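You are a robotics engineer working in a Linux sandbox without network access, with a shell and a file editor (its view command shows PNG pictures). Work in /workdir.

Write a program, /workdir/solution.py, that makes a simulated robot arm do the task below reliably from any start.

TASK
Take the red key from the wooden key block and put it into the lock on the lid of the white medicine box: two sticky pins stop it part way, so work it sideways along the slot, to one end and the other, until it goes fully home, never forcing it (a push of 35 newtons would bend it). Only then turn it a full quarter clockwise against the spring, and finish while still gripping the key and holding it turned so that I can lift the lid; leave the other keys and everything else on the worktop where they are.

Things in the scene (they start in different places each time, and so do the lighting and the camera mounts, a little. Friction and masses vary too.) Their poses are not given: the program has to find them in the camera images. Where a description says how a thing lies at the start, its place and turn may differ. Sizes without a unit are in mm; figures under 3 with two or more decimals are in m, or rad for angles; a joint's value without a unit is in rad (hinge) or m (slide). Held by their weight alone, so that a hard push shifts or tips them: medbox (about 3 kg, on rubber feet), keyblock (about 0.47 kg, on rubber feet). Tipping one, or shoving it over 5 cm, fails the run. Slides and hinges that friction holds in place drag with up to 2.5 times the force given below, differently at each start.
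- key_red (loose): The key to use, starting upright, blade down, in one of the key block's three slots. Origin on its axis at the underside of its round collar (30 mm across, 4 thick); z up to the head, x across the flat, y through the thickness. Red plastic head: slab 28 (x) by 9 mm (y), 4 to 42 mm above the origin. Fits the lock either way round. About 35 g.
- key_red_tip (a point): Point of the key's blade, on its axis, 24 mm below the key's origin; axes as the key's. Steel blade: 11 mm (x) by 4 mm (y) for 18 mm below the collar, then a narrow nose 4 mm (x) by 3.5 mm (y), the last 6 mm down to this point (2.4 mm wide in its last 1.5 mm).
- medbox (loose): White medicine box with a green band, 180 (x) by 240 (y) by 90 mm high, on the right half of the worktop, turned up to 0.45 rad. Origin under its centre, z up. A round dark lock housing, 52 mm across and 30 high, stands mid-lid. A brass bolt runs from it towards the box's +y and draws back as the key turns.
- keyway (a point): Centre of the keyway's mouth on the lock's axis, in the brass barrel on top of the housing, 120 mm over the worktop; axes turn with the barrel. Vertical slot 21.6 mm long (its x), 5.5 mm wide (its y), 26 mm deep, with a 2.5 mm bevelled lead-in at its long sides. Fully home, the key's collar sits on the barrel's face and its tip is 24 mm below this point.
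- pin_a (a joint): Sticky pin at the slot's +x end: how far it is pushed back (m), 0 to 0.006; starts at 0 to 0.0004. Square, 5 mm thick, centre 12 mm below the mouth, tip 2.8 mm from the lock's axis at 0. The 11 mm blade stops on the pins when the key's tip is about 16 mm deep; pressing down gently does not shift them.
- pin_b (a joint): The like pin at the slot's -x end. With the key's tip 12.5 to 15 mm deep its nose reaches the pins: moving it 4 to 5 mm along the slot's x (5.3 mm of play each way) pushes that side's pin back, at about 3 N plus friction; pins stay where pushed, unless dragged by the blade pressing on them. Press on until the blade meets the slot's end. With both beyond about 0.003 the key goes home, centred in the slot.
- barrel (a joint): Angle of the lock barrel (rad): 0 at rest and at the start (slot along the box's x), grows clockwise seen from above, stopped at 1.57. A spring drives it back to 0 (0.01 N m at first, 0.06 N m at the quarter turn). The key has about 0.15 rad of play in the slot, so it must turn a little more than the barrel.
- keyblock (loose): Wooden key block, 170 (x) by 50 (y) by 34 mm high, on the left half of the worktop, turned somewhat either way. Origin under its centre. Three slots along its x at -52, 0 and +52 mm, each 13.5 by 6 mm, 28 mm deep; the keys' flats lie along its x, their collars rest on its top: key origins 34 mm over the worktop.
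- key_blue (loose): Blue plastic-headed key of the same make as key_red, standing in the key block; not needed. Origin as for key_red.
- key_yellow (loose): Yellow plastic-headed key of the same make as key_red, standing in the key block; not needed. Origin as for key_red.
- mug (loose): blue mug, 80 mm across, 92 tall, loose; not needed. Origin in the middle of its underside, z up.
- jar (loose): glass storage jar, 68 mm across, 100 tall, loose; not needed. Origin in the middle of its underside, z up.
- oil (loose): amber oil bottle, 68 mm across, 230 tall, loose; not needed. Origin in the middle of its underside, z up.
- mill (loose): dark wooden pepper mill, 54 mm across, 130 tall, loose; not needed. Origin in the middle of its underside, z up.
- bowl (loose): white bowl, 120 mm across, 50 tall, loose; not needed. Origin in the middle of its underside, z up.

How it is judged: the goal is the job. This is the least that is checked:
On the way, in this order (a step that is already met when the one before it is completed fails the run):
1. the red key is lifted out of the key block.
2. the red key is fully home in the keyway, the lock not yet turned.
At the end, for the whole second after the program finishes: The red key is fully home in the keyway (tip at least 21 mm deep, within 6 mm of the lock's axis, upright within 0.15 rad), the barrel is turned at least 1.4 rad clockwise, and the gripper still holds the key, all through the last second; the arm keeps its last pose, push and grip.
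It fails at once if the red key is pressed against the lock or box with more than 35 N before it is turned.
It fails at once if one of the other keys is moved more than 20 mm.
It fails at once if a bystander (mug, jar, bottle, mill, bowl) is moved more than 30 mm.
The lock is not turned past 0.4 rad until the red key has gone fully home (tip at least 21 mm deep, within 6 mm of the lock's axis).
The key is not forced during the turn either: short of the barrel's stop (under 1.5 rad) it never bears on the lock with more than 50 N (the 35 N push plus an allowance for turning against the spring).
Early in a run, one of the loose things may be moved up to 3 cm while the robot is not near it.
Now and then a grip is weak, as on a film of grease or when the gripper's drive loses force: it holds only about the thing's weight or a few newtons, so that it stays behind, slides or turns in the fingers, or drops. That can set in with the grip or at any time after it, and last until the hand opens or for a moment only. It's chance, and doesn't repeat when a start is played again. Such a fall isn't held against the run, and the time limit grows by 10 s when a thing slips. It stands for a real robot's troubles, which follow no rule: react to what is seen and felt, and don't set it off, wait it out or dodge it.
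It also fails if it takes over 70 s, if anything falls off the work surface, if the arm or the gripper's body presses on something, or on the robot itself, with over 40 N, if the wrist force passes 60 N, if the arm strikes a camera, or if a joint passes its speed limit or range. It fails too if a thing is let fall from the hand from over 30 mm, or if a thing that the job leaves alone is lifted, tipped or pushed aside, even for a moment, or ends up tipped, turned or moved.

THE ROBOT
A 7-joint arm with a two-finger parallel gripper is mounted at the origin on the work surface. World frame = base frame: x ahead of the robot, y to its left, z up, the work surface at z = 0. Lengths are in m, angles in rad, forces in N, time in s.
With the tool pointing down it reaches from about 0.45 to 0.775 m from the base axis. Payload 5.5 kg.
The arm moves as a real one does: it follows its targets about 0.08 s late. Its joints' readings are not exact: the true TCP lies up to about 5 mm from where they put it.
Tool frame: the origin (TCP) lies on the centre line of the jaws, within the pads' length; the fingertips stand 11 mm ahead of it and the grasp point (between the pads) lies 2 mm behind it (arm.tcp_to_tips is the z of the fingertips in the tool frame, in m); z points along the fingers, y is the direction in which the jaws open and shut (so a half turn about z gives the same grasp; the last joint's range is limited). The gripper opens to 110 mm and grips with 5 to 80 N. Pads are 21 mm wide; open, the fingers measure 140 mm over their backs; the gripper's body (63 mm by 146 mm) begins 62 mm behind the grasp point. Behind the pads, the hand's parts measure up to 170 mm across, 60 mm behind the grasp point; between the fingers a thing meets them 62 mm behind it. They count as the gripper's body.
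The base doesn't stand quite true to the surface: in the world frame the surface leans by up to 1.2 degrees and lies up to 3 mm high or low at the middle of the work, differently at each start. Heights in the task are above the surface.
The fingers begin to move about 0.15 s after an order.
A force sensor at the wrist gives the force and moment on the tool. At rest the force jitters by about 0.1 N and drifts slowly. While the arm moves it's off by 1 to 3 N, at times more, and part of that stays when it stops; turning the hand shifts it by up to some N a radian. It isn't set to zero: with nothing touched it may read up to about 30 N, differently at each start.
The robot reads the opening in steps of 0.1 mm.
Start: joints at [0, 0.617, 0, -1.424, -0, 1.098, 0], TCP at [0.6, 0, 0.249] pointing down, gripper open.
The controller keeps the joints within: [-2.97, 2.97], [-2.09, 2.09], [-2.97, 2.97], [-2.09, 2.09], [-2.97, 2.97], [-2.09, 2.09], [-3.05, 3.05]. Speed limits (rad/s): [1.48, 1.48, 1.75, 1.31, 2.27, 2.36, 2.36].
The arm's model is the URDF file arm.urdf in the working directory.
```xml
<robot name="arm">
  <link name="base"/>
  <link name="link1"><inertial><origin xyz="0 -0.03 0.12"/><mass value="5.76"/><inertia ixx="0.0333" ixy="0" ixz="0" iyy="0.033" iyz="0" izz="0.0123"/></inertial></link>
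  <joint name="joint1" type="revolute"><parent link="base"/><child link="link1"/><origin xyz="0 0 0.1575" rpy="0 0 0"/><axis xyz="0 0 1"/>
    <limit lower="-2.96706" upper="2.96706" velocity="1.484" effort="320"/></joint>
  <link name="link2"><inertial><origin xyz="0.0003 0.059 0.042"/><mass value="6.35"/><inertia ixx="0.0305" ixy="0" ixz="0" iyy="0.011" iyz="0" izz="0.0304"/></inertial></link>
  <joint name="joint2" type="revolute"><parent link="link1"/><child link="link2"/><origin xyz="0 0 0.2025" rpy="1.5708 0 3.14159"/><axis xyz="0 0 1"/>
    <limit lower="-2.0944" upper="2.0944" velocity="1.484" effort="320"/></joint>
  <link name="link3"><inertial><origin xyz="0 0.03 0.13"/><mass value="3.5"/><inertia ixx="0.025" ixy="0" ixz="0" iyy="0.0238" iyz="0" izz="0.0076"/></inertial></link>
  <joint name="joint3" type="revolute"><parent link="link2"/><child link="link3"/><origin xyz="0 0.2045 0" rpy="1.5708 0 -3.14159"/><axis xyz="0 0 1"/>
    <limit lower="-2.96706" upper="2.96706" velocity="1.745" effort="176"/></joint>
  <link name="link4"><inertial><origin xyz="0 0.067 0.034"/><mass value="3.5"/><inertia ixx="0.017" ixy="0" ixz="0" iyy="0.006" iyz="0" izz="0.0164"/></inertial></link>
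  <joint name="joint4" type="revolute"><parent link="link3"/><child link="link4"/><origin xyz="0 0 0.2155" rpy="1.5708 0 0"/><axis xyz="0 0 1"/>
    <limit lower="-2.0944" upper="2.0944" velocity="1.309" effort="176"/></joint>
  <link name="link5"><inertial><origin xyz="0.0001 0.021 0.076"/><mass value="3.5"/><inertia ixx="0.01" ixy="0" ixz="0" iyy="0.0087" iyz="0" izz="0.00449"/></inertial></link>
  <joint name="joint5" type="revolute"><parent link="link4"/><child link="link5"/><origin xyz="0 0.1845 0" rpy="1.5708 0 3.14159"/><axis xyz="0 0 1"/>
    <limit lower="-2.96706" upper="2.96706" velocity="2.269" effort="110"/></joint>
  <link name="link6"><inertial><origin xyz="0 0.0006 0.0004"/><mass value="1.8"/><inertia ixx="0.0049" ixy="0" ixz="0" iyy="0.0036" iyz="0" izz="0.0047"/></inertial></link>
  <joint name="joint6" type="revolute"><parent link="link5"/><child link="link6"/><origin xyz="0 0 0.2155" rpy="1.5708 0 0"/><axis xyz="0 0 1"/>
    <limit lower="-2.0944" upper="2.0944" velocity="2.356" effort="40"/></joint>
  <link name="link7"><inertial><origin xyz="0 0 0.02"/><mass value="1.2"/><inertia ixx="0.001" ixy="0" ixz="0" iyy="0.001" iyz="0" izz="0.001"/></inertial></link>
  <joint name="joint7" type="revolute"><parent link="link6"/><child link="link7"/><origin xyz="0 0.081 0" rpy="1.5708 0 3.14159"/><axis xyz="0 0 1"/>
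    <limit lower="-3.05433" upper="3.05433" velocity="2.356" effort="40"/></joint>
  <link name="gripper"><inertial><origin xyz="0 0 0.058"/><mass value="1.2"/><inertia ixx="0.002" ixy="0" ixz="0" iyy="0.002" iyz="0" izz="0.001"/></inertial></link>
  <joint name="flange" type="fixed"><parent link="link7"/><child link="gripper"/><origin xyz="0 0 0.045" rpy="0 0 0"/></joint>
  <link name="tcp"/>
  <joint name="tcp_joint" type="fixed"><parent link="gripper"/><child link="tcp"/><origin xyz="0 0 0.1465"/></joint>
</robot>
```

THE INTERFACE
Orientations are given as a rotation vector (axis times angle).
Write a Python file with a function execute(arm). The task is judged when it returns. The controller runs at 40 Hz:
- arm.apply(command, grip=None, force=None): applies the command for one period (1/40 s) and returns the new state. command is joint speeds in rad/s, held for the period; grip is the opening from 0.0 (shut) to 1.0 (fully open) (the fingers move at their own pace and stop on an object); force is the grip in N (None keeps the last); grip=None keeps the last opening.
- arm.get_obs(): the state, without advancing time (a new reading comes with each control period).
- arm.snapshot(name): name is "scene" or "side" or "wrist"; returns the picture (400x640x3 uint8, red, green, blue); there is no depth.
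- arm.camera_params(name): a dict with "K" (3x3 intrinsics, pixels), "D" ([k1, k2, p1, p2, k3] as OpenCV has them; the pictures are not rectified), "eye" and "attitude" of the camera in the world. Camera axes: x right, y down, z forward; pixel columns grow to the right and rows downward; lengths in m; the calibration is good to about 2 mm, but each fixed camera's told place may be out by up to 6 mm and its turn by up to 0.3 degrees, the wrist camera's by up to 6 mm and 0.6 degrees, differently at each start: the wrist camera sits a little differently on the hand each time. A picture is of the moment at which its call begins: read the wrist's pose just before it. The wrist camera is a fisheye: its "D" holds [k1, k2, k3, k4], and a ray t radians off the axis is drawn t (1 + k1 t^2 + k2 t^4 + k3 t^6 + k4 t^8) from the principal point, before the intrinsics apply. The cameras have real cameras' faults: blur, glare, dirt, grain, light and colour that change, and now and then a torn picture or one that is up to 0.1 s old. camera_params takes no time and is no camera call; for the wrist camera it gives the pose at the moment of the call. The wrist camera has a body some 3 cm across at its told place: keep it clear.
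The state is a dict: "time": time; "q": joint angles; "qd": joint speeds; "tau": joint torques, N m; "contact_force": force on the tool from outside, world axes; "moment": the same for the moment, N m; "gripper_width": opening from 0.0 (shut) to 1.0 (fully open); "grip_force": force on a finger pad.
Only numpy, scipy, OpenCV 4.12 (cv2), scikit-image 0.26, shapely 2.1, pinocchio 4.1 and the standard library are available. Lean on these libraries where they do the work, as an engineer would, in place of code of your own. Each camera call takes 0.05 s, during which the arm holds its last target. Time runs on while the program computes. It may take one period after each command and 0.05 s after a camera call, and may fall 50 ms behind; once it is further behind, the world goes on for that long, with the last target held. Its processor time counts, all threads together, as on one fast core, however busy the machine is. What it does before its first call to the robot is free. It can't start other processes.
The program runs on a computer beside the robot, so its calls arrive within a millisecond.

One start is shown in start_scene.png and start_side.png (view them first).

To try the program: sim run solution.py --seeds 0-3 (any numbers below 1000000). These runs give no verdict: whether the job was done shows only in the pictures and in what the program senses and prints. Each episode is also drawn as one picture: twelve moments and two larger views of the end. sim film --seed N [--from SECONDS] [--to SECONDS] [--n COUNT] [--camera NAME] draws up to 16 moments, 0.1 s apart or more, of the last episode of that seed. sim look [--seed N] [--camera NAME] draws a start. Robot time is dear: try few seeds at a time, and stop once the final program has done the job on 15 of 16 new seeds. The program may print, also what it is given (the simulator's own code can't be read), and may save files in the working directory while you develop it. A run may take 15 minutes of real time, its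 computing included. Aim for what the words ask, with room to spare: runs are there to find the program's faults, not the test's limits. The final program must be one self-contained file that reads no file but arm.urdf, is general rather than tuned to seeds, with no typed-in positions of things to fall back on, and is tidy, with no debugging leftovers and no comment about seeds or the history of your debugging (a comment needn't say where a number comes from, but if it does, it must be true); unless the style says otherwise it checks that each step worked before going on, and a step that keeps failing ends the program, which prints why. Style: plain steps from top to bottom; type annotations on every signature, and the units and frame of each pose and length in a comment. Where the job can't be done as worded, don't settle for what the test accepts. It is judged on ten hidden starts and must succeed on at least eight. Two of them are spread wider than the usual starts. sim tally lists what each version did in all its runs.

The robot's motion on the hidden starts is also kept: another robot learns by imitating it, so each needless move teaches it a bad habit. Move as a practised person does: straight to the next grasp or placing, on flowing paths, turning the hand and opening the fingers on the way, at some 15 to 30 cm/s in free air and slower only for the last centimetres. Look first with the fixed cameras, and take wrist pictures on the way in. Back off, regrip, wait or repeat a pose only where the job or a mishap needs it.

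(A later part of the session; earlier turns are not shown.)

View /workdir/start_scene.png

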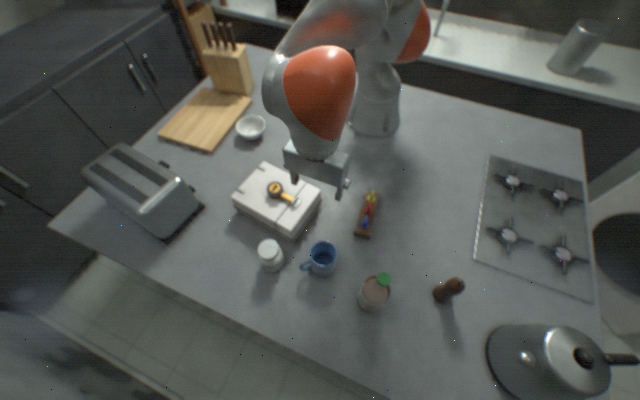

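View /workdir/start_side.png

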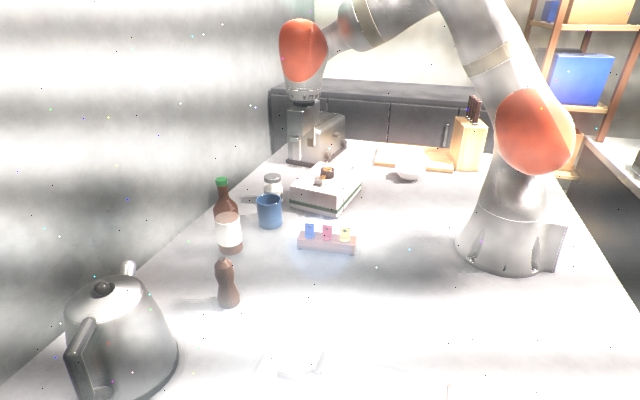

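```bash
cd /workdir && cat p3.py
```

```bash
cd /workdir && cat p1.py p2.py
```

```text
# ------------------------------------------------------------------ moves in free air

def smooth(share: float) -> float:
    """Minimum-jerk progress, 0 to 1, after the given share of a move's time."""
    share = min(max(share, 0.0), 1.0)
    return share ** 3 * (10 - 15 * share + 6 * share ** 2)


def travel_time(start: Array, end: Array) -> float:
    """Time (s) for an easy stroke between two world poses."""
    step = offset(start, end)
    return 0.4 + max(np.linalg.norm(step[:3]) / 0.21, np.linalg.norm(step[3:]) / 0.9)


class Glide:
    """A flowing move of the tool: a sum of smooth strokes, to which more can be added on the way."""

    def __init__(self, start: Array) -> None:
        """Start from a world pose of the tool."""
        self.start = self.coordinates(start)
        self.strokes: list[tuple[Array, float, float]] = []  # change of coordinates, start (s), duration (s)
        self.clock = 0.0  # s

    @staticmethod
    def coordinates(tool: Array) -> Array:
        """Radius (m), bearing (rad) and height (m) of a world tool pose, and its roll, pitch, yaw from DOWN (rad).

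        In these a sideways move swings round the base, and so keeps the elbow off its limit.
        """
        x, y, z = tool[:3, 3]
        return np.r_[np.hypot(x, y), np.arctan2(y, x), z, pin.rpy.matrixToRpy((tool @ DOWN)[:3, :3])]

    @property
    def end(self) -> float:
        """Time (s) at which the last stroke ends."""
        return max(begin + duration for _, begin, duration in self.strokes)

    def at(self, time: float) -> Array:
        """World pose of the tool at a time (s) of the glide's clock."""
        now = self.start + sum(change * smooth((time - begin) / duration) for change, begin, duration in self.strokes)
        place = np.array([now[0] * np.cos(now[1]), now[0] * np.sin(now[1]), now[2]])  # m, world frame
        return pin.SE3(pin.rpy.rpyToMatrix(now[3:]), place).homogeneous @ DOWN

    def aim(self, tool: Array, duration: float, delay: float = 0.0, sinking: float | None = None) -> Glide:
        """Add a stroke to a world pose of the tool; `sinking` is its duration in height alone (all s)."""
        change = self.coordinates(tool) - self.start - sum(change for change, _, _ in self.strokes)
        height = change * (0, 0, 1, 0, 0, 0)
        self.strokes.append((change - height, self.clock + delay, duration))
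        self.strokes.append((height, self.clock + delay, sinking or duration))
        return self

    def run(self, robot: Robot, until: float) -> None:
        """Follow the glide up to a time (s) of its clock, watching for knocks and for a dropped key."""
        while self.clock < until - 1e-6:
            self.clock += PERIOD
            robot.step(self.at(self.clock))
            if robot.width < HEAD / 2:
                raise Lost("the key left the fingers")
            if robot.jolt() > 25:
                raise Failure("the hand ran into something")


HAND_BALLS = np.array(  # x, y, z and radius (m, tool frame): camera, body, wrist, fingers, held key
    [(-0.069, 0.020, -0.127, 0.021)]
    + [(0, y, z, 0.038) for y in (-0.05, 0, 0.05) for z in (-0.09, -0.13)]
    + [(0, 0, z, 0.06) for z in (-0.2, -0.25)]
    + [(0, y, z, 0.015) for y in (-0.03, 0.03) for z in (0, -0.03)]
    + [(0, 0, 0.03, 0.015)])
BOTTLE_TIERS = ((0.034, 0.165), (0.018, 0.230))  # m: radius and world height of its body and its neck


def clearance(tools: Sequence[Array], bottle: Array | None) -> float:
    """Least gap (m), counted up to 2 cm, between the bottle (world x, y) and the hand at world poses."""
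    gap = 0.02
    if bottle is not None:
        balls = np.array([moved(tool, HAND_BALLS[:, :3]) for tool in tools])
        apart = np.linalg.norm(balls[..., :2] - bottle, axis=-1)
        for radius, top in BOTTLE_TIERS:
            gaps = np.hypot(np.maximum(apart - radius, 0), np.maximum(balls[..., 2] - top, 0)) - HAND_BALLS[:, 3]
            gap = min(gap, gaps.min())
    return gap


def path_clearance(glide: Glide, goal: Array, bottle: Array | None) -> float:
    """Clearance (m) from the bottle along a glide and from its end down to a world pose of the tool."""
    tools = [glide.at(time) for time in np.linspace(0, glide.end, 20)]
    tools += [raised(goal, height) for height in np.linspace(0, tools[-1][2, 3] - goal[2, 3], 5)]
    return clearance(tools, bottle)


# ------------------------------------------------------------------ moves in contact

@dataclass
class Pins:
    """What has been felt of the lock's pins."""
    low: float = -0.0008  # m along the lock's x: the tip is free of the pins from here ...
    high: float = 0.0008  # ... to here
    touched: bool = False

    @property
    def parted(self) -> bool:
        """Whether they are far enough apart for the blade."""
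        return self.high - self.low > 0.007

    @property
    def rest(self) -> float:
        """Depth (m) to which the tip can sink midway between the pins."""
        return BLADE if self.parted else PIN_DEPTH


class Slot:
    """The held key in an upright slot, the block's or the lock's, moved by feel.

    Places are those of the key's tip (m) in the frame of the slot's mouth.
    """

    def __init__(self, robot: Robot, mouth: Array, held: Array) -> None:
        """`mouth` is the world pose of the slot's mouth, `held` the key's pose in the tool frame."""
        self.robot, self.mouth = robot, mouth
        self.point = held @ pose((0, 0, -BLADE))  # the key's tip, tool frame
        self.order = (inverse(mouth) @ robot.target @ self.point)[:3, 3]

    @property
    def tip(self) -> Array:
        """Place of the tip as the joints read."""
        return (inverse(self.mouth) @ self.robot.tool @ self.point)[:3, 3]

    @property
    def force(self) -> Array:
        """Force (N) on the blade in the mouth's axes; across the hand it comes from the steadier moments."""
        lever = self.robot.tool[:3, :3] @ (self.point[:3, 3] - SENSOR)
        force, moment = self.robot.load[:3], self.robot.load[3:]
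        return self.mouth[:3, :3].T @ (lever * (lever @ force) + np.cross(moment, lever)) / (lever @ lever)

    def drive(self, turn: float = 0.0) -> None:
        """One period towards the order, turned clockwise (rad), yielding to the slot's long sides."""
        across = np.array([np.sin(turn), np.cos(turn), 0])
        readings = (self.force @ across, self.robot.load[:3] @ self.mouth[:3, :3] @ across)
        rub = np.median([0, *readings])  # N: both zeros wander as the hand turns, so take what they agree on
        self.order += across * 0.0004 * PERIOD * (rub - np.clip(rub, -0.7, 0.7))
        self.robot.step(self.mouth @ pose(self.order, (0, 0, -turn)) @ inverse(self.point))

    def shift(self, axis: int, goal: float, duration: float) -> None:
        """Move smoothly along one of the mouth's axes to a coordinate (m) in `duration` (s)."""
        start, count = self.order[axis], round(duration / PERIOD)
        for index in range(count):
            self.order[axis] = start + (goal - start) * smooth((index + 1) / count)
            self.drive()

    def set_down(self, depth: float) -> None:
        """Lower the key until it rests on something or its tip is at `depth` (m)."""
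        while self.force[2] < 2.5 and self.order[2] > -depth:
            self.order[2] -= 0.010 * PERIOD
            self.drive()
        if self.force[2] >= 2.5:
            self.order[2] = self.tip[2]
            self.drive()

    def press(self, expected: float) -> float:
        """Lower the key, slowest near the `expected` depth (m), until it stands firm; the tip's depth (m)."""
        touched = None  # m, depth at first touch
        for _ in range(240):
            depth, push = -self.tip[2], self.force[2]  # m and N
            if push > 6:
                self.order[2] = self.tip[2] - 0.0001
                return depth
            if push > 2:
                touched = depth if touched is None else touched
                self.order[2] = max(self.order[2] - 0.004 * PERIOD, self.tip[2] - 0.0004)
            else:
                touched = None
                self.order[2] -= PERIOD * (0.005 if -0.001 < -self.order[2] - expected < 0.002 else 0.015)
            gives = touched is not None and touched > PIN_DEPTH - 0.003 and depth > touched + 0.001
            if gives or depth > BLADE + 0.003:
                raise Slip("the key slid in the fingers when pressed")
            if depth > PIN_DEPTH - 0.001 and not self.robot.squeezing:
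                raise Slip("the grip is weak")
            self.drive()
        raise Slip("the key neither stood firm nor went down")

    def sweep(self, side: int, limit: float, pins: Pins, pin_ahead: bool) -> float:
        """Work the key along x to the slot's end on one side (1 or -1); the tip's x (m) there.

        The end resists with `limit` (N), or clearly more than the pin that is being pushed, so that
        the box stays where it is. With `pin_ahead` the nose must meet a pin on the way.
        """
        start, loaded, dragging = self.tip[0], None, False  # m: x at the start, and where resistance began
        for _ in range(200):
            resistance = -side * self.force[0]
            x = self.tip[0] - side * FLEX * max(resistance, 0)
            if not self.robot.squeezing:
                raise Slip("the grip is weak")
            if resistance < 1.5:
                loaded = None
                if side * (x - start) > 2 * PLAY + 0.004 or (pin_ahead and side * x > 0.0033):
                    raise Slip("the key turned in the fingers when worked sideways")
            else:
                loaded = x if loaded is None else loaded
                if dragging or -self.tip[2] > PIN_DEPTH - 0.004:
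                    pins.low, pins.high = min(pins.low, x), max(pins.high, x)
                if resistance > limit or side * (x - loaded) > PLAY + 0.001:
                    return x
                if not dragging and side * (x - loaded) > 0.0025:
                    dragging, limit = True, min(limit, resistance + 2)
            self.order[0] += side * PERIOD * min(0.0012 * (limit + 2 - resistance), 0.018)
            self.drive()
        raise Slip("the key did not reach the slot's end")

    def twist(self, start: float, goal: float) -> float:
        """Turn between two clockwise angles (rad), the collar resting lightly on the barrel; the angle reached.

        A clockwise turn ends early if the key prises the pads apart.
        """
        rate = 1.15 / (1 + 2 * abs(self.point[0, 2]))  # rad/s on average; a leaning hand swings the whole wrist
        turn, count = start, round((0.3 + abs(goal - start) / rate) / PERIOD)
        for index in range(count):
            if goal > start and self.robot.width > HEAD + 0.001:
                break
            turn = start + (goal - start) * smooth((index + 1) / count)
            self.order[2] += PERIOD * np.clip(0.0001 * (self.force[2] - 2), -0.0003, 0.003)
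            self.drive(turn)
        return turn


# ------------------------------------------------------------------ the steps

ROUGH = (0.011, 0.011, 0.006, 0.012, 0.012, 0.10)  # m and rad, own frame: doubt after the fixed cameras
CLOSE = (0.004, 0.004, 0.004, 0.012, 0.012, 0.03)  # m and rad, own frame: doubt after a wrist picture
SETTLED = (0.001, 0.001, 0.001, 0.008, 0.008, 0.015)  # m and rad, own frame: doubt after two that agree
MOUNT = (0.0035, 0.0035, 0.0035, 0.005, 0.005, 0.005)  # m and rad, camera frame: doubt about its mount
SLID = (0.0004, 0.0004, 0.009, 0.003, 0.01, 0.003)  # m and rad, key frame: doubt about a held key
RELEASED = (0.003, 0.0015, 0.005, 0.05, 0.1, 0.05)  # m and rad, key frame: doubt about a key left in the lock
GOOD = 0.5  # least quality of a fit that is believed


@dataclass
class Survey:
    """What the fixed cameras show."""
    key: Array  # rough world pose of the red key
    slots: tuple[int, ...]  # slots of the red, yellow and blue keys
    lock: Array  # rough world pose of the lock
    lock_score: float
    bottle: Array | None  # m, world x and y


@dataclass
class Grip:
    """The red key in the hand."""
    held: Array  # pose of the key in the tool frame
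    since: float  # s, when the fingers closed
    slid: bool = False

    def follow(self, robot: Robot, view: View) -> None:
        """Allow for the key having slid down in the fingers, if a wrist picture shows that."""
        expected = robot.tool @ self.held
        fit = locate(view, RED_KEY, expected, SLID, robot.hand())
        slide = offset(expected, fit.frame)[2]  # m, up the key's z
        print('slide', round(robot.state['time'],2), round(fit.quality,2), round(slide*1e3,1)) #DBG
        least = 0.003 if robot.slackened(self.since) else 0.008  # m: shadow on the collar can mimic a short slide
        if fit.quality > GOOD and slide < -least:
            self.held, self.slid = self.held @ pose((0, 0, slide)), True


def calibrate(robot: Robot) -> None:
    """Find how the wrist camera really sits, from the open hand in its picture."""
    for _ in range(6):
        view = robot.picture("wrist")
        hand = placed(inverse(view.camera), robot.hand())  # m, frame of the told camera
        fit = locate(replace(view, camera=np.eye(4)), hand, np.eye(4), MOUNT)
        robot.mount = max(robot.mount, fit, key=lambda each: each.quality)
        if fit.quality > 0.75:
            return
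    if robot.mount.quality < GOOD:
        raise Failure("the wrist camera does not show the fingers")


def survey(robot: Robot) -> Survey:
    """Find the keys, the lock and the bottle with the fixed cameras."""
    for _ in range(4):
        views = [robot.picture("scene"), robot.picture("side")]
        keys = find_keys(views)
        if keys is not None:
            return Survey(*keys, *find_lock(views[0]), find_bottle(views[0]))
    raise Failure("the red key is not seen standing in the key block")


def grasp_pose(lean: float) -> Array:
    """Pose of the tool in the key frame, pads on the head's flats, leaning (rad) away from the camera's side."""
    return pose((0, 0, GRIP_HEIGHT + 0.0105 * abs(np.sin(lean))), (0, -lean, 0)) @ DOWN


def plan_reach(robot: Robot, scene: Survey) -> tuple[Glide, Array]:
    """The plainest way to the key that is in reach and clears the bottle, and its grasp (tool in key frame)."""
    plans = []
    heights = (0.08, 0.20)  # m above the grasp, where the approach turns downwards
    leans = (0, 0.12, -0.12, 0.24, -0.24, 0.36, -0.36)  # rad
    for height, lean in itertools.product(heights, leans):
        goal = scene.key @ grasp_pose(lean)
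        hover = raised(goal, height)
        if all(reachable(solve_joints(robot.joints, tool, 8), 0.06) for tool in (goal, hover)):
            glide = Glide(robot.target).aim(hover, travel_time(robot.target, hover))
            plans.append((path_clearance(glide, goal, scene.bottle), glide, grasp_pose(lean)))
            if plans[-1][0] >= 0.02:
                break
    if not plans:
        raise Failure("the red key is out of reach")
    print('plan', len(plans), [round(p[0],3) for p in plans]) #DBG
    return max(plans, key=lambda plan: plan[0])[1:]


def home_in(robot: Robot, glide: Glide, shape: Sequence[Solid], rough: Array, standoff: Callable[[], Array],
            grip: Grip | None = None) -> Array:
    """Steer the end of a glide by wrist pictures of a thing; its world pose, once two pictures agree.

    `rough` is its world pose so far; `standoff` gives the tool's pose, in the thing's frame, to sink
    towards meanwhile.
    """
    frame, seen, missed = rough, False, False
    glide.run(robot, glide.end - 0.4)
    for _ in range(12):
        steady = robot.drift() < 0.0008  # m
        view = robot.look()
        screens = robot.hand()
        if grip is not None:
            grip.follow(robot, view)
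            screens += placed(robot.tool @ grip.held, RED_KEY)
        fit = locate(view, shape, frame, CLOSE if seen and not missed else ROUGH, screens)
        if fit.quality < GOOD and missed:
            around = [frame @ pose((*place, 0)) for place in itertools.product((-0.025, 0.025), repeat=2)]
            fit = max((locate(view, shape, guess, ROUGH, screens) for guess in around), key=lambda each: each.quality)
        print('look', round(robot.state['time'],2), round(fit.quality,2), steady, np.round(offset(frame, fit.frame)*1e3,1)) #DBG
        missed = fit.quality < GOOD
        if not missed:
            step = offset(frame, fit.frame)  # m and rad, the thing's frame
            if seen and steady and np.linalg.norm(step[:3]) < 0.002:
                return raised(fit.frame, max(-step[2], 0))  # on the way down, an old picture shows things too low
            duration = 0.3 + max(4 * np.linalg.norm(step[:2]), abs(step[5]))
            sinking = duration if seen else travel_time(glide.at(glide.end), fit.frame @ standoff()) + 0.4
            glide.aim(fit.frame @ standoff(), duration, sinking=sinking)
            frame, seen = fit.frame, True
        glide.run(robot, glide.clock + 0.25)
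    if grip is None:
        raise Lost("the wrist camera does not show the keys where the fixed cameras did")
    raise Failure("the wrist camera does not show the lock")


def close_on_key(robot: Robot, key: Array) -> Grip:
    """Wait for the closing fingers to grip the key that was seen at the world pose `key`."""
    for _ in range(22):
        if robot.squeezing:
            break
        robot.hold(PERIOD)
    if abs(robot.width - HEAD) > 0.002:
        raise Lost("the fingers did not close on the key's head")
    step = offset(DOWN, inverse(robot.tool) @ key) * (1, 0, 1, 0, 1, 0)  # the pads centre and square the key
    print('held', round(robot.state['time'],2), np.round(step*1e3,1)) #DBG
    return Grip(DOWN @ pose(step[:3], step[3:]), robot.state["time"])


def open_fingers(robot: Robot) -> None:
    """Let go of a key that stands in a slot, and let it settle."""
    robot.opening = OPENING
    robot.hold(0.45)


def grasp_key(robot: Robot, scene: Survey, glide: Glide, key: Array, grasp: Array) -> Grip:
    """Sink onto the key (world pose) with the grasp (tool in key frame) and close the fingers.

    While they close, the wrist camera notes how the key sits and the scene camera checks on the lock.
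    """
    sinking = 0.35 + 7 * (robot.target[2, 3] - (key @ grasp)[2, 3])  # s
    glide.aim(key @ grasp, 0.3, sinking=max(sinking, 0.3)).run(robot, glide.end - 0.05)
    robot.opening = 0.0
    glide.run(robot, glide.end + 0.05)
    fit = locate(robot.look(), block_shape(scene.slots), key, SETTLED, robot.hand())
    if fit.quality > GOOD and np.linalg.norm(offset(key, fit.frame)[:3]) < 0.004:
        key = fit.frame
    lock, score = find_lock(robot.picture("scene"))
    print('lock', round(score,3), round(scene.lock_score,3), np.round(offset(scene.lock, lock)*1e3), round(fit.quality,2)) #DBG
    if score > scene.lock_score or np.linalg.norm(offset(scene.lock, lock)[:2]) < 0.05:
        scene.lock, scene.lock_score = lock, score
    return close_on_key(robot, key)


def over_lock(grip: Grip, height: float) -> Array:
    """Pose of the tool in the lock frame with the key's tip `height` (m) above the keyway."""
    return pose((0, 0, BLADE + height)) @ inverse(grip.held)


def plan_carry(robot: Robot, scene: Survey, grip: Grip) -> Glide:
    """The way up out of the block and across to the lock, over the bottle if that is in the way."""
    start, plans = robot.target, []
    for height, rising, delay in ((0.045, 1.1, 0.45), (0.14, 1.5, 1.1)):  # m of the tip over the keyway, s, s
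        hover = scene.lock @ over_lock(grip, height)
        top = raised(start, hover[2, 3] - start[2, 3])
        plans.append(Glide(start).aim(top, rising).aim(hover, travel_time(top, hover), delay))
    goal = scene.lock @ over_lock(grip, 0)
    return max(plans, key=lambda glide: path_clearance(glide, goal, scene.bottle))


def take_key(robot: Robot, scene: Survey, glide: Glide, grasp: Array) -> tuple[Glide, Grip]:
    """Reach for the red key, grip it and draw it from the block; the glide to the lock is then under way."""
    shape = block_shape(scene.slots)
    robot.opening = OPENING
    key = home_in(robot, glide, shape, scene.key, lambda: raised(grasp, 0.04))  # m: fingertips just above the head
    for _ in range(10):
        grip = grasp_key(robot, scene, glide, key, grasp)
        robot.tare()
        mouth = robot.target @ grip.held  # world pose of the key's slot
        drawn = robot.target[2, 3] + 0.022  # m, world height of the TCP just before the blade leaves it
        glide = plan_carry(robot, scene, grip)
        while robot.squeezing and robot.target[2, 3] < drawn:
            glide.run(robot, glide.clock + PERIOD)
        grip.follow(robot, robot.look())
        if robot.squeezing and not grip.slid and not robot.slackened(grip.since):
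            return glide, grip
        print("weak grip at the block: setting the key down and gripping again")
        Slot(robot, mouth, grip.held).set_down(BLADE)
        open_fingers(robot)
        glide = Glide(robot.target)
    raise Failure("the key keeps slipping out of the fingers at the block")


def carry_to_lock(robot: Robot, glide: Glide, rough: Array, grip: Grip) -> Array:
    """Bring the key's tip to 3 mm above the keyway (rough world pose); the lock's world pose as seen."""
    lock = home_in(robot, glide, LOCK, rough, lambda: over_lock(grip, 0.018), grip)
    glide.aim(lock @ over_lock(grip, 0.003), 0.3, sinking=0.55).run(robot, glide.end - 0.075)
    robot.tare()
    return lock


def work_home(robot: Robot, slot: Slot, grip: Grip, pins: Pins) -> None:
    """Press the key in, and work it to both ends of the slot until it goes fully home."""
    limit, last = 8.3, 0.0  # N at the slot's ends, and m: the tip's depth before the last working
    for _ in range(5):
        expected = BLADE if -slot.tip[2] > HOME_DEPTH else pins.rest
        depth = slot.press(expected)
        print('press', round(robot.state['time'],2), np.round(slot.tip*1e3,2), np.round(slot.force,1)) #DBG
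        if depth < 0.0085:  # m: short of the pins' tops, where the key could not stand by itself
            raise Missed("the key came down beside the keyway")
        home = depth > HOME_DEPTH or (pins.parted and 0 < last < depth - 0.007)
        shaken = robot.slackened(grip.since) and abs(depth - expected) > 0.002
        if grip.slid or shaken or (depth > PIN_DEPTH + 0.003 and not home):
            raise Slip("the key has moved in the fingers")
        if home and pins.parted:
            print(f"the key is home, its tip {depth * 1000:.1f} mm deep")
            return
        if abs(depth - last) < 0.002:
            if limit > 10:
                raise Slip("the key goes no deeper")
            limit = 11.0
        rise = 0.0019 + (BLADE - PIN_DEPTH if home else 0)  # m, until the nose is level with the pins
        slot.shift(2, rise - depth, 0.15 + 30 * rise)
        pin_ahead, pins.touched = depth > PIN_DEPTH - 0.002 and not pins.touched, True
        try:
            ends = [slot.sweep(side, limit, pins, pin_ahead) for side in (1, -1)]
        except Slip:
            slot.shift(0, (pins.low + pins.high) / 2, 0.4)  # where it stands best when let go
            raise
        print('ends', round(robot.state['time'],2), np.round(np.array(ends)*1e3,2)) #DBG
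        slot.shift(0, sum(ends) / 2, 0.4)
        last = depth
    raise Failure("the key does not go home")


def turn_key(robot: Robot, slot: Slot, grip: Grip) -> None:
    """Turn the key clockwise to the barrel's stop and check that it is there; turn back if the grip gives way."""
    turn = slot.twist(0.0, FULL_TURN)
    robot.hold(0.15)
    print('turn', round(robot.state['time'],2), round(turn,3), np.round(slot.tip*1e3,2), np.round(slot.force,1)) #DBG
    view = robot.look()
    box = locate(view, LOCK, slot.mouth, CLOSE, robot.hand() + placed(robot.tool @ grip.held, RED_KEY))
    print('box', round(box.quality,2), np.round(offset(slot.mouth, box.frame)*1e3,1)) #DBG
    if box.quality > GOOD and offset(slot.mouth, box.frame)[5] < -0.1:
        raise Failure("the box turned with the key")
    if turn < FULL_TURN - 0.001 or robot.width > HEAD + 0.001 or robot.state["grip_force"] < 15:
        slot.twist(turn, 0.0)
        raise Slip("the grip did not hold the barrel against its spring")
    angle = -offset(box.frame, robot.tool @ grip.held)[5]  # rad, clockwise from the box's x
    print(f"the key is turned {angle:.2f} rad, its tip {-slot.tip[2] * 1000:.1f} mm deep")


def find_key_in_lock(robot: Robot, lock: Array) -> Array:
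    """World pose of the released key in the lock (world pose), squared to the slot's long sides."""
    pivot = lock @ pose((0, 0, -0.010))  # m: a leaning key tips about the top of the pins
    guesses = [pivot @ pose(turn=(0, lean, 0)) @ pose((0, 0, 0.018)) for lean in (0, -0.2, 0.2, -0.45, 0.45)]
    for _ in range(3):
        view, hand = robot.look(), robot.hand()
        fits = [locate(view, RED_KEY_FROM_ABOVE, guess, RELEASED, hand) for guess in guesses]
        fit = max(fits, key=lambda each: each.quality)
        print('keyinlock', [round(f.quality,2) for f in fits], np.round(offset(lock, fit.frame)*1e3,1)) #DBG
        if fit.quality > GOOD:
            x, _, z, _, lean, _ = offset(lock, fit.frame)  # m and rad, the key's origin in the lock frame
            if abs(lean) < 0.08 and z < BLADE - PIN_DEPTH + 0.003:
                rest = 0.0 if z < 0.0045 else BLADE - PIN_DEPTH  # upright, it is either home or on the pins
                sight = moved(inverse(lock), view.camera[:3, 3]) - (x, 0, z)
                x, z, lean = x + (rest - z) * sight[0] / sight[2], rest, lean if rest else 0.0
            return lock @ pose((x, 0, z), (0, lean, 0))
    raise Lost("the key is not standing in the lock")


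def regrip_in_lock(robot: Robot, lock: Array, grasp: Array) -> Grip:
    """Let the key stand in the lock (world pose), grip it afresh as it leans, and set it upright.

    `grasp` is the tool's pose in the key frame.
    """
    robot.opening = OPENING
    viewpoint = lock @ pose((-0.008, 0, 0.042)) @ grasp  # m, lock frame: the camera sees the whole head from here
    glide = Glide(robot.target).aim(viewpoint, travel_time(robot.target, viewpoint), 0.25)
    glide.run(robot, glide.end + 0.1)
    key = find_key_in_lock(robot, lock)
    glide.aim(key @ grasp, travel_time(viewpoint, key @ grasp) + 0.1).run(robot, glide.end)
    robot.opening = 0.0
    grip = close_on_key(robot, key)
    x, _, z, _, lean, _ = offset(lock, key @ pose((0, 0, -BLADE)))  # m and rad, the tip in the lock frame
    print('regrip', round(x*1e3,1), round(z*1e3,1), round(lean,3)) #DBG
    if -z < HOME_DEPTH or abs(lean) > 0.05:
        depth = min(-z - 0.002, PIN_DEPTH - 0.003)  # m below the mouth: the blade is clear of the pins
        glide = Glide(robot.target).aim(key @ pose((0, 0, -z - depth)) @ inverse(grip.held), 0.35)
        glide.aim(lock @ over_lock(grip, -depth), 0.3 + 2 * abs(lean), 0.15).run(robot, glide.end)
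    return grip


def unlock(robot: Robot, lock: Array, grip: Grip, grasp: Array) -> None:
    """From the keyway's mouth (world pose), work the key home and turn it, regripping after a slip.

    `grasp` is the tool's pose in the key frame for gripping again.
    """
    pins = Pins()
    for _ in range(8):
        slot = Slot(robot, lock, grip.held)
        try:
            work_home(robot, slot, grip, pins)
            turn_key(robot, slot, grip)
            return
        except Missed as miss:
            print(f"{miss}: looking again")
            lock = carry_to_lock(robot, Glide(robot.target).aim(lock @ over_lock(grip, 0.035), 0.9), lock, grip)
        except Slip as slip:
            print(f"{slip}: gripping again in the lock")
            slot.set_down(pins.rest)
            grip = regrip_in_lock(robot, lock, grasp)
    raise Failure("the key keeps slipping or missing the keyway")


def withdraw(robot: Robot, start: Array) -> None:
    """Open the hand and go back up to the world pose `start`, out of the fixed cameras' way."""
    open_fingers(robot)
    top = raised(robot.target, start[2, 3] - robot.target[2, 3])
    glide = Glide(robot.target).aim(top, travel_time(robot.target, top))
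    glide.aim(start, travel_time(top, start), 0.6 * glide.end).run(robot, glide.end + 0.1)


def execute(arm: Any) -> None:
    """Do the job, or print why it cannot be done."""
    robot = Robot(arm)
    start = robot.target  # world pose of the tool
    try:
        calibrate(robot)
        for _ in range(3):
            scene = survey(robot)
            glide, grasp = plan_reach(robot, scene)
            try:
                glide, grip = take_key(robot, scene, glide, grasp)
                lock = carry_to_lock(robot, glide, scene.lock, grip)
                unlock(robot, lock, grip, grasp)
                print("done: the key is home and held against the barrel's stop")
                return
            except Lost as loss:
                print(f"{loss}: looking again")
                withdraw(robot, start)
        raise Failure("the key keeps getting lost")
    except Failure as failure:
        print(f"stopped: {failure}")
```

```text
"""Take the red key from its block, work it home in the medicine box's lock, and hold it turned.

Units are m, rad, N and s. A pose is a 4x4 matrix, in the world frame unless its comment names
another. The key frame is the task's; the lock frame is the keyway's with the barrel at rest
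(x along the slot, z up); the tool frame is the TCP's.
"""
from __future__ import annotations

import itertools
from dataclasses import dataclass, replace
from typing import Any, Callable, Iterable, Sequence

import cv2
import numpy as np
import pinocchio as pin

Array = np.ndarray
cv2.setNumThreads(1)

PERIOD = 0.025  # s, control period
STROKE = 0.110  # m, full opening of the jaws
KEY_LEVEL = 0.034  # m over the worktop, origin of a key in the block
LOCK_LEVEL = 0.120  # m over the worktop, mouth of the keyway
SLOT_PITCH = 0.052  # m along the block's x, from key to key
BLADE = 0.024  # m along the key's z, from its origin down to its tip
HEAD = 0.009  # m along the key's y, thickness of its head
PLAY = 0.0053  # m along the lock's x, from the slot's centre until the blade meets an end
PIN_DEPTH = 0.0155  # m below the mouth, the tip when the blade rests on the pins
HOME_DEPTH = 0.0215  # m below the mouth, a tip this deep has passed the pins
FULL_TURN = 1.78  # rad of the key: the barrel's quarter turn, the play in the slot, and a light press on the stop
FLEX = 0.00006  # m per N, by which hand and key give at the tip under a sideways force
GRIP_HEIGHT = 0.019  # m along the key's z, the TCP above the key's origin
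OPENING = 0.046  # m between the pads on the way to the key
GRIP_FORCE = 80.0  # N
SENSOR = np.array([0, 0, -0.19])  # m, tool frame: the point about which the wrist sensor gives moments


class Failure(Exception):
    """A step that cannot be done; the message says why."""


class Lost(Failure):
    """The key is not where it was expected."""


class Missed(Failure):
    """The key came down beside the keyway."""


class Slip(Failure):
    """The grip is weak, or the key has moved in the fingers."""


# ------------------------------------------------------------------ geometry

def pose(place: Sequence[float] = (0, 0, 0), turn: Sequence[float] = (0, 0, 0)) -> Array:
    """Pose from a place (m) and a rotation vector (rad), both in the parent frame."""
    return pin.SE3(pin.exp3(np.array(turn, float)), np.array(place, float)).homogeneous


def inverse(frame: Array) -> Array:
    """Pose of the parent in the given frame."""
    return np.linalg.inv(frame)


def moved(frame: Array, points: Array) -> Array:
    """Points (m) given in `frame`, expressed in its parent."""
    return points @ frame[:3, :3].T + frame[:3, 3]


def offset(start: Array, end: Array) -> Array:
    """Shift (m) and rotation vector (rad) from one pose to another, in the frame of the first."""
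    step = inverse(start) @ end
    return np.r_[step[:3, 3], pin.log3(step[:3, :3])]


def raised(frame: Array, height: float) -> Array:
    """The pose lifted by `height` (m) along the world's z."""
    return pose((0, 0, height)) @ frame


DOWN = pose(turn=(0, np.pi, 0))  # the tool pointing down in an upright frame, camera towards +x
MODEL = pin.buildModelFromUrdf("arm.urdf")
DATA = MODEL.createData()
TCP = MODEL.getFrameId("tcp")


def forward(joints: Array) -> Array:
    """World pose of the tool for the joint angles (rad)."""
    pin.framesForwardKinematics(MODEL, DATA, joints)
    return DATA.oMf[TCP].homogeneous.copy()


def solve_joints(joints: Array, tool: Array, rounds: int = 3) -> Array:
    """Joint angles (rad) near `joints` for a world pose of the tool; joint 3 keeps the elbow up."""
    for _ in range(rounds):
        now = forward(joints)
        error = np.r_[tool[:3, 3] - now[:3, 3], pin.log3(tool[:3, :3] @ now[:3, :3].T)]
        jacobian = pin.computeFrameJacobian(MODEL, DATA, joints, TCP, pin.LOCAL_WORLD_ALIGNED)
        jacobian[:, 2] = 0
        step = jacobian.T @ np.linalg.solve(jacobian @ jacobian.T + 1e-5 * np.eye(6), error)
        joints = joints + step / max(1.0, np.abs(step).max() / 0.4)
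    return joints


def reachable(joints: Array, margin: float) -> bool:
    """Whether all joint angles (rad) stay `margin` (rad) inside their ranges."""
    return bool((np.abs(joints) < MODEL.upperPositionLimit - margin).all())


# ------------------------------------------------------------------ pictures

@dataclass
class View:
    """A picture with the lens and the pose (world frame, unless stated) of its camera."""
    image: Array
    intrinsics: Array
    distortion: Array
    camera: Array
    fisheye: bool

    def project(self, points: Array) -> Array:
        """Pixels of points (m) given in the same frame as the camera's pose."""
        local = (points - self.camera[:3, 3]) @ self.camera[:3, :3]
        radius = np.hypot(local[..., 0], local[..., 1]) + 1e-12
        if self.fisheye:
            ray, terms = np.arctan2(radius, local[..., 2]), self.distortion[::-1]
        else:
            ray, terms = radius / local[..., 2], self.distortion[[4, 1, 0]]
        scale = ray * np.polyval([*terms, 1], ray * ray) / radius
        return local[..., :2] * scale[..., None] * np.diag(self.intrinsics)[:2] + self.intrinsics[:2, 2]


def sample(image: Array, pixels: Array) -> Array:
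    """Image values at a two-dimensional array of (column, row) pixels."""
    return cv2.remap(image, pixels.astype("f4"), None, cv2.INTER_LINEAR, borderMode=cv2.BORDER_REPLICATE)


# ------------------------------------------------------------------ first look, fixed cameras

CELL = 0.004  # m, cell of the plan views
LEFT_HALF = (-0.08, 0.50)  # m, range of world y
RIGHT_HALF = (-0.50, 0.08)  # m, range of world y


def plan_grid(across: tuple[float, float], level: float) -> Array:
    """World points (m) of a level grid at height `level` over the arm's reach, y within `across`."""
    x, y = np.meshgrid(np.arange(0.28, 0.90, CELL), np.arange(*across, CELL), indexing="ij")
    return np.dstack([x, y, np.full_like(x, level)])


def plan_view(view: View, grid: Array) -> Array:
    """The picture laid on a grid of world points (m), with the worktop's colour scaled to 1."""
    plan = sample(cv2.medianBlur(view.image, 3), view.project(grid)).astype("f4")
    return plan / np.maximum(np.median(plan[::4, ::4].reshape(-1, 3), axis=0), 4)


def spots(strength: Array) -> Array:
    """How far a plan's values stand out from their surroundings in patches as large as a key."""
    strength = np.maximum(strength, 0)
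    return np.maximum(cv2.GaussianBlur(strength, (0, 0), 1.5) - cv2.GaussianBlur(strength, (0, 0), 6), 0)


def key_spots(views: Sequence[View], grid: Array) -> Array:
    """Maps of red, yellow and blue spots on a world grid (m), strongest where two views agree."""
    maps = []
    for view in views:
        red, green, blue = cv2.split(plan_view(view, grid))
        hues = (red - green - 1.5 * np.maximum(green - blue, 0),
                np.minimum(red, green) - blue - np.abs(red - green),
                blue - (red + green) / 2)
        maps.append(np.array([spots(hue / (red + green + blue + 0.5)) for hue in hues]))
    return np.sqrt(maps[0] * maps[1]) + (maps[0] + maps[1]) / 4


def find_keys(views: Sequence[View]) -> tuple[Array, tuple[int, ...]] | None:
    """Rough world pose of the red key, and the slots (-1, 0, 1) of the red, yellow and blue keys."""
    grid = plan_grid(LEFT_HALF, KEY_LEVEL + 0.023)  # m, world height of the middle of the heads
    maps = key_spots(views, grid)
    peaks = np.argwhere(maps[0] == cv2.dilate(maps[0], np.ones((7, 7))))
    peaks = peaks[np.argsort(-maps[0][tuple(peaks.T)])[:8]]
    cells = (peaks[:, None] + np.array(list(itertools.product(range(-2, 3), repeat=2)))).reshape(-1, 2)
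    cells = np.clip(cells, 0, np.array(grid.shape[:2]) - 1)
    yaws = np.arange(-1.56, 1.57, 0.04)
    along = np.c_[np.sin(yaws), np.cos(yaws)] * SLOT_PITCH / CELL
    best, found = 0.04 ** 3, None
    for slots in itertools.permutations((-1, 0, 1)):
        score = np.prod([sample(colour, cells[:, None, ::-1] + along * (slot - slots[0]))
                         for colour, slot in zip(maps, slots)], axis=0)
        cell, yaw = np.unravel_index(score.argmax(), score.shape)
        if score[cell, yaw] > best:
            best = score[cell, yaw]
            found = pose((*grid[tuple(cells[cell])][:2], KEY_LEVEL), (0, 0, yaws[yaw])), slots
    return found


def find_lock(view: View) -> tuple[Array, float]:
    """Rough world pose of the lock (brass in a dark ring on a white lid, bolt towards +y) and its score."""
    grid = plan_grid(RIGHT_HALF, LOCK_LEVEL)
    plan = plan_view(view, grid)
    light = np.log(plan.mean(axis=2) + 0.1)
    brass = (plan[..., 0] - plan[..., 2]) / (plan.sum(axis=2) + 0.5)
    radius = np.hypot(*np.mgrid[-18:19, -18:19]) * CELL

    def ring(values: Array, inner: float, outer: float) -> Array:
        """Mean of the values between two radii (m) round each cell."""
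        kernel = ((radius >= inner) & (radius < outer)).astype("f4")
        return cv2.filter2D(values, -1, kernel / kernel.sum())

    score = (np.maximum(ring(brass, 0, 0.014) - ring(brass, 0.022, 0.045), 0)
             * np.maximum(ring(light, 0.040, 0.070) - ring(light, 0.017, 0.026), 0))
    score = np.pad(score[12:-12, 12:-12], 12)  # the rings run off the plan near its rim
    place = grid[np.unravel_index(score.argmax(), score.shape)]  # m, world frame
    yaws = np.arange(-1.2, 1.2, 0.02)
    bolt = np.array([(0, y, -0.016) for y in np.arange(0.034, 0.066, 0.004)])  # m, lock frame
    bolts = np.array([moved(pose(place, (0, 0, yaw)), bolt) for yaw in yaws])
    colour = sample(cv2.GaussianBlur(view.image, (5, 5), 1), view.project(bolts)).astype("f4")
    on_bolt = ((colour[..., 0] - colour[..., 2]) / (colour.sum(axis=2) + 30)).mean(axis=1)
    return pose(place, (0, 0, yaws[on_bolt.argmax()])), float(score.max())


def find_bottle(view: View) -> Array | None:
    """World x and y (m) of the oil bottle, the one bystander tall enough to meet the hand."""
    grid = plan_grid((RIGHT_HALF[0], LEFT_HALF[1]), 0.225)  # m, world height of its green cap
    red, green, blue = cv2.split(plan_view(view, grid))
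    cap = spots((green - np.maximum(red, blue)) / (red + green + blue + 0.5))
    return grid[np.unravel_index(cap.argmax(), cap.shape)][:2] if cap.max() > 0.02 else None


# ------------------------------------------------------------------ shapes for the wrist camera

@dataclass
class Solid:
    """A convex part of a thing, as the wrist camera sees it."""
    vertices: Array  # m, in the thing's frame until placed
    tint: tuple[float, float, float]  # weights of log red, green, blue that are higher inside it
    layer: int  # parts of the same or a lower layer hide its outline
    weight: float = 1.0


ANY_TINT = (0.0, 0.0, 0.0)
RED, YELLOW, BLUE = (1.0, -1.5, 0.5), (-1.0, 2.0, -1.0), (-1.0, 0.0, 1.0)
WARM, BRIGHT, DARK = (1.0, 0.0, -1.0), (0.5, 0.3, 0.2), (-0.33, -0.33, -0.33)


def cuboid(x: Sequence[float], y: Sequence[float], z: Sequence[float], rounding: float = 0.0) -> Array:
    """Vertices (m) of a box between the given bounds, its edges rounded by a radius (m)."""
    corners = np.array(list(itertools.product(x, y, z)), float)
    if not rounding:
        return corners
    bulge = np.array(list(itertools.product((0, 1), repeat=3))[1:], float)
    bulge /= np.linalg.norm(bulge, axis=1, keepdims=True)
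    outward = np.sign(corners - corners.mean(axis=0))
    return (corners[:, None] + outward[:, None] * rounding * (bulge - 1)).reshape(-1, 3)


def cylinder(radius: float, *levels: float) -> Array:
    """Vertices (m) of circles about the z axis at the given levels (m)."""
    angles = np.linspace(0, 2 * np.pi, 32, endpoint=False)
    return np.array([(radius * np.cos(a), radius * np.sin(a), z) for z in levels for a in angles])


def placed(frame: Array, solids: Iterable[Solid]) -> list[Solid]:
    """Solids given in `frame`, expressed in its parent."""
    return [replace(solid, vertices=moved(frame, solid.vertices)) for solid in solids]


def hand_shape(width: float) -> list[Solid]:
    """The hand's outline in the tool frame (m) with the pads `width` (m) apart."""
    solids = [Solid(cuboid((-0.0243, 0.0243), (-0.0701, 0.0701), (-0.115, -0.0664)), ANY_TINT, 0, 0.5)]
    for side in (1, -1):
        face, seam, back = side * (width / 2 + np.array([0, 0.0027, 0.0142]))
        solids.append(Solid(cuboid((-0.0105, 0.0105), (face, seam), (-0.0156, 0.011)), ANY_TINT, 1))
        solids.append(Solid(cuboid((-0.0105, 0.0105), (seam, back), (-0.080, 0.011)), ANY_TINT, 2))
    return solids


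def key_shape(tint: tuple[float, float, float]) -> list[Solid]:
    """A key's head and collar in the key frame (m)."""
    return [Solid(cuboid((-0.0135, 0.0135), (-0.0042, 0.0042), (0.001, 0.042), 0.0027), tint, 3),
            Solid(cylinder(0.0149, 0, 0.004), tint, 3)]


def block_shape(slots: Sequence[int]) -> list[Solid]:
    """The three keys and their block in the red key's frame (m)."""
    solids = []
    for tint, slot in zip((RED, YELLOW, BLUE), slots):
        solids += placed(pose((SLOT_PITCH * (slot - slots[0]), 0, 0)), key_shape(tint))
    ends = np.array([-0.0846, 0.0846]) - SLOT_PITCH * slots[0]
    return solids + [Solid(cuboid(ends, (-0.0248, 0.0248), (-0.030, 0)), WARM, 4, 0.3)]


RED_KEY = key_shape(RED)
RED_KEY_FROM_ABOVE = [  # m, key frame: its flanks mirror the white lid, so only the tops of head and collar count
    Solid(cuboid((-0.0135, 0.0135), (-0.0042, 0.0042), (0.0385, 0.042), 0.0015), RED, 2),
    Solid(cuboid((-0.014, 0.014), (-0.0045, 0.0045), (0.004, 0.042)), RED, 3, 0.0),
    Solid(cylinder(0.0149, 0.002, 0.004), RED, 3)]
LOCK = [  # m, lock frame: barrel face, housing, bolt, box
    Solid(cylinder(0.0168, 0), BRIGHT, 4),
    Solid(cylinder(0.0254, -0.0013, -0.030), DARK, 5),
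    Solid(cuboid((-0.0067, 0.0067), (0.020, 0.072), (-0.0228, -0.0141)), WARM, 5, 0.5),
    Solid(cuboid((-0.0898, 0.0898), (-0.1198, 0.1198), (-0.110, -0.030), 0.0068), BRIGHT, 6, 0.3)]


# ------------------------------------------------------------------ fitting shapes to pictures

LOG_LIGHT = np.log(np.arange(256, dtype="f4") + 12)
RANDOM = np.random.default_rng(0)


@dataclass
class Outline:
    """Points along the visible outline of a thing."""
    pixels: Array
    normals: Array  # unit vectors in the picture, outwards
    slopes: Array  # pixels per m and per rad of the thing's motion in its own frame
    tints: Array
    weights: Array


@dataclass
class Fit:
    """A thing's pose as fitted to one picture."""
    frame: Array  # in the same frame as the view's camera
    information: Array  # inverse covariance of its shift (m) and turn (rad), own frame
    quality: float  # share of the outline that lies on a matching edge


def outline(view: View, shape: Sequence[Solid], frame: Array, screens: Sequence[Solid], spacing: float) -> Outline:
    """Outline of a shape at `frame` (view's frame), a point every `spacing` (rad), less what screens hide."""
    solids = placed(inverse(view.camera), placed(frame, shape) + list(screens))
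    hulls = []
    for solid in solids:
        flat = solid.vertices[:, :2] / np.maximum(solid.vertices[:, 2:], 1e-3)
        order = cv2.convexHull(flat.astype("f4"), returnPoints=False)[:, 0]
        sides = np.roll(flat[order], -1, axis=0) - flat[order]
        normals = sides[:, ::-1] * (1, -1) / (np.linalg.norm(sides, axis=1, keepdims=True) + 1e-12)
        hulls.append((solid.vertices[np.r_[order, order[0]]], normals, (normals * flat[order]).sum(axis=1)))
    rows = []
    for index, solid in enumerate(shape):
        rim = hulls[index][0]
        rays = rim / np.linalg.norm(rim, axis=1, keepdims=True)
        arc = np.r_[0, np.cumsum(np.linalg.norm(np.diff(rays, axis=0), axis=1))]
        count = min(int(arc[-1] / spacing) + 4, 120)
        at = np.interp((np.arange(count) + 0.5) * arc[-1] / count, arc, np.arange(len(arc)))
        tangents = np.diff(rim, axis=0)[at.astype(int)]
        points = rim[at.astype(int)] + (at % 1)[:, None] * tangents
        flat = points[:, :2] / np.maximum(points[:, 2:], 1e-3)
        seen = points[:, 2] > 0.35 * np.linalg.norm(points, axis=1)
        for other, (_, normals, reach) in enumerate(hulls):
            if other != index and solids[other].layer <= solid.layer:
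                seen &= (flat @ normals.T - reach).max(axis=1) > 0.008
        rows.append(np.c_[points, tangents, np.tile((*solid.tint, solid.weight), (count, 1))][seen])
    rows = np.vstack(rows)
    pixels = view.project(moved(view.camera, rows[:, :3]))
    inside = ((pixels > 8) & (pixels < np.array(view.image.shape[1::-1]) - 8)).all(axis=1)
    rows, pixels = rows[inside], pixels[inside]
    along = view.project(moved(view.camera, rows[:, :3] + 1e-3 * rows[:, 3:6])) - pixels
    normals = along[:, ::-1] * (1, -1) / np.linalg.norm(along, axis=1, keepdims=True)
    own = moved(inverse(frame) @ view.camera, rows[:, :3])
    nudged = np.array([view.project(moved(frame @ pose(n[:3], n[3:]), own)) for n in 1e-5 * np.eye(6)])
    slopes = ((nudged - pixels) / 1e-5).transpose(1, 2, 0)
    return Outline(pixels, normals, slopes, rows[:, 6:9].astype("f4"), rows[:, 9])


def contrast(step: Array, tints: Array) -> Array:
    """How well steps of log colour, inside less outside, match the tints."""
    return np.where(tints.any(axis=-1), np.einsum("...i,...i->...", step, tints),
                    np.abs(step) @ np.full(3, 1 / 3, "f4"))


def search(view: View, shape: Sequence[Solid], guess: Array, spread: Array, screens: Sequence[Solid]) -> Array:
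    """Pose (view's frame) within about `spread` (m and rad, own frame) of `guess` with the best contrast."""
    line = outline(view, shape, guess, screens, 0.025)
    if len(line.pixels) < 6:
        return guess
    image = cv2.LUT(cv2.GaussianBlur(view.image, (3, 3), 0), LOG_LIGHT)
    slopes = line.slopes.reshape(-1, 6).T.astype("f4")
    mean, covariance = np.zeros(6), np.diag(spread ** 2)
    for half_width in (3.0, 2.5, 2.0, 1.5, 1.2):  # pixels
        tries = mean + RANDOM.standard_normal((500, 6)) @ np.linalg.cholesky(covariance + 1e-14 * np.eye(6)).T
        tries[0] = mean
        pixels = (tries.astype("f4") @ slopes).reshape(len(tries), -1, 2) + line.pixels.astype("f4")
        across = (half_width * line.normals).astype("f4")
        match = contrast(sample(image, pixels - across) - sample(image, pixels + across), line.tints)
        best = tries[np.argsort(-(match / (np.abs(match) + 0.2)) @ line.weights)[:20]]
        mean, covariance = best[0], np.cov(best.T) + 0.15 * covariance
    return guess @ pose(mean[:3], mean[3:])


def nearest_edges(image: Array, line: Outline, reach: float) -> tuple[Array, Array]:
    """Distance (pixels, outwards) and contrast of the best edge within `reach` of each outline point."""
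    steps = np.arange(-reach - 2.5, reach + 2.6, 0.5)
    pixels = line.pixels[:, None] + steps[:, None] * line.normals[:, None]
    along = line.normals[:, None, ::-1] * (1, -1)
    profile = np.mean([sample(image, pixels + side * along) for side in (-0.8, 0, 0.8)], axis=0)
    light = np.log(profile + 12)
    match = contrast(light[:, 3:-7] - light[:, 7:-3], line.tints[:, None])
    steps = steps[5:-5]
    best = (match * np.exp(-0.5 * (steps / reach) ** 2)).argmax(axis=1)
    each = np.arange(len(best))
    slope = np.diff(profile[each[:, None], best[:, None] + np.arange(1, 10)], axis=1)
    mass = np.maximum(np.einsum("nkc,nc->nk", slope, slope[:, 2:6].sum(axis=1)), 0) ** 2
    return steps[best] + mass @ np.arange(-1.75, 1.8, 0.5) / (mass.sum(axis=1) + 1e-9), match[each, best]


def refine(view: View, shape: Sequence[Solid], start: Array, prior: Fit, screens: Sequence[Solid]) -> Fit:
    """Robust least-squares fit of the outline to the picture's edges, from `start` (in the view's frame)."""
    image, frame = view.image.astype("f4"), start
    for reach in (2.5, 1.5, 1.5):  # pixels
        line = outline(view, shape, frame, screens, 0.012)
        if np.count_nonzero(line.weights) < 12:
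            return replace(prior, quality=0.0)
        distance, match = nearest_edges(image, line, reach)
        slopes = np.einsum("ni,nij->nj", line.normals, line.slopes)
        pull, step = prior.information @ offset(prior.frame, frame), np.zeros(6)
        trust = 3 * line.weights * np.clip(match / 0.15, 0, 1) ** 2
        for scale in (reach, 0.7, 0.4, 0.4):  # pixels
            weights = trust / (1 + ((distance - slopes @ step) / scale) ** 2)
            information = slopes.T @ (slopes * weights[:, None]) + prior.information
            step = np.linalg.solve(information, slopes.T @ (weights * distance) - pull)
        frame = frame @ pose(step[:3], step[3:])
    on_edge = (np.abs(distance - slopes @ step) < 0.8) & (match > 0.05)
    return Fit(frame, information, float(np.average(on_edge, weights=line.weights)))


def locate(view: View, shape: Sequence[Solid], guess: Array, spread: Sequence[float],
           screens: Sequence[Solid] = ()) -> Fit:
    """Fit a shape that lies about `spread` (m and rad, own frame) from `guess` (in the view's frame)."""
    sigma = np.array(spread, float)
    start = search(view, shape, guess, sigma, screens)
    return refine(view, shape, start, Fit(guess, np.diag(sigma ** -2), 0.0), screens)


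# ------------------------------------------------------------------ the robot

class Robot:
    """The arm, commanded by world poses of its tool, with its cameras and its force sensor."""

    def __init__(self, arm: Any) -> None:
        """Start from the arm at rest with its hand open."""
        self.arm = arm
        self.state = arm.get_obs()
        self.joints = np.array(self.state["q"])  # rad, the controller's target
        self.opening = STROKE  # m, ordered
        self.history = [self.state]
        self.zero = np.r_[self.state["contact_force"], self.state["moment"]]  # N and N m, world axes
        self.mount = Fit(np.eye(4), np.eye(6), 0.0)  # told wrist camera, in the true one's frame

    @property
    def tool(self) -> Array:
        """World pose of the tool as the joints read."""
        return forward(self.state["q"])

    @property
    def target(self) -> Array:
        """World pose of the tool as last ordered."""
        return forward(self.joints)

    @property
    def width(self) -> float:
        """Distance (m) between the pads."""
        return self.state["gripper_width"] * STROKE

    @property
    def load(self) -> Array:
        """Force (N) and moment (N m) on the tool since the last tare, world axes."""
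        return np.r_[self.state["contact_force"], self.state["moment"]] - self.zero

    @property
    def squeezing(self) -> bool:
        """Whether the pads press on something as thick as the key's head with the ordered force."""
        return abs(self.width - HEAD) < 0.001 and self.state["grip_force"] > 0.7 * GRIP_FORCE

    def slackened(self, since: float) -> bool:
        """Whether the pads' force has sagged at any moment after a time (s)."""
        return any(state["grip_force"] < 0.7 * GRIP_FORCE for state in self.history if state["time"] > since)

    def tare(self) -> None:
        """Take the last few readings of the force sensor as zero."""
        self.zero = np.mean([np.r_[s["contact_force"], s["moment"]] for s in self.history[-4:]], axis=0)

    def jolt(self) -> float:
        """Change (N) of the wrist force from its mean over the last half second."""
        forces = np.array([state["contact_force"] for state in self.history[-20:]])
        return float(np.linalg.norm(forces[-1] - forces.mean(axis=0)))

    def drift(self) -> float:
        """Level distance (m) that the TCP went in the last 0.1 s, the age of the oldest pictures."""
        return float(np.linalg.norm((self.tool - forward(self.history[-5:][0]["q"]))[:2, 3]))

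    def step(self, tool: Array) -> None:
        """Head for a world pose of the tool for one period."""
        joints = solve_joints(self.joints, tool)
        if not reachable(joints, 0.015):
            raise Failure("the next pose is out of the arm's reach")
        speeds = (joints - self.joints) / PERIOD
        speeds /= max(1.0, (np.abs(speeds) / (0.85 * MODEL.velocityLimit)).max())
        self.joints = self.joints + speeds * PERIOD
        self.state = self.arm.apply(speeds, self.opening / STROKE, GRIP_FORCE)
        self.history.append(self.state)

    def hold(self, duration: float) -> None:
        """Keep the ordered pose for `duration` (s)."""
        for _ in range(round(duration / PERIOD)):
            self.step(self.target)

    def picture(self, name: str) -> View:
        """A picture from a camera at its told world pose."""
        self.state = self.arm.get_obs()
        told = self.arm.camera_params(name)
        camera = pose(told["eye"], told["attitude"])
        return View(self.arm.snapshot(name), told["K"], told["D"], camera, name == "wrist")

    def hand(self) -> list[Solid]:
        """The hand's shape in the world frame."""
        return placed(self.tool, hand_shape(self.width))

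    def look(self) -> View:
        """A wrist picture with the camera's true world pose; an open hand in it improves the mount."""
        view = self.picture("wrist")
        if abs(self.width - OPENING) < 0.0005:
            hand = placed(inverse(view.camera), self.hand())
            fit = refine(replace(view, camera=np.eye(4)), hand, self.mount.frame, self.mount, ())
            if fit.quality > 0.6:
                self.mount = fit
        return replace(view, camera=view.camera @ inverse(self.mount.frame))
```

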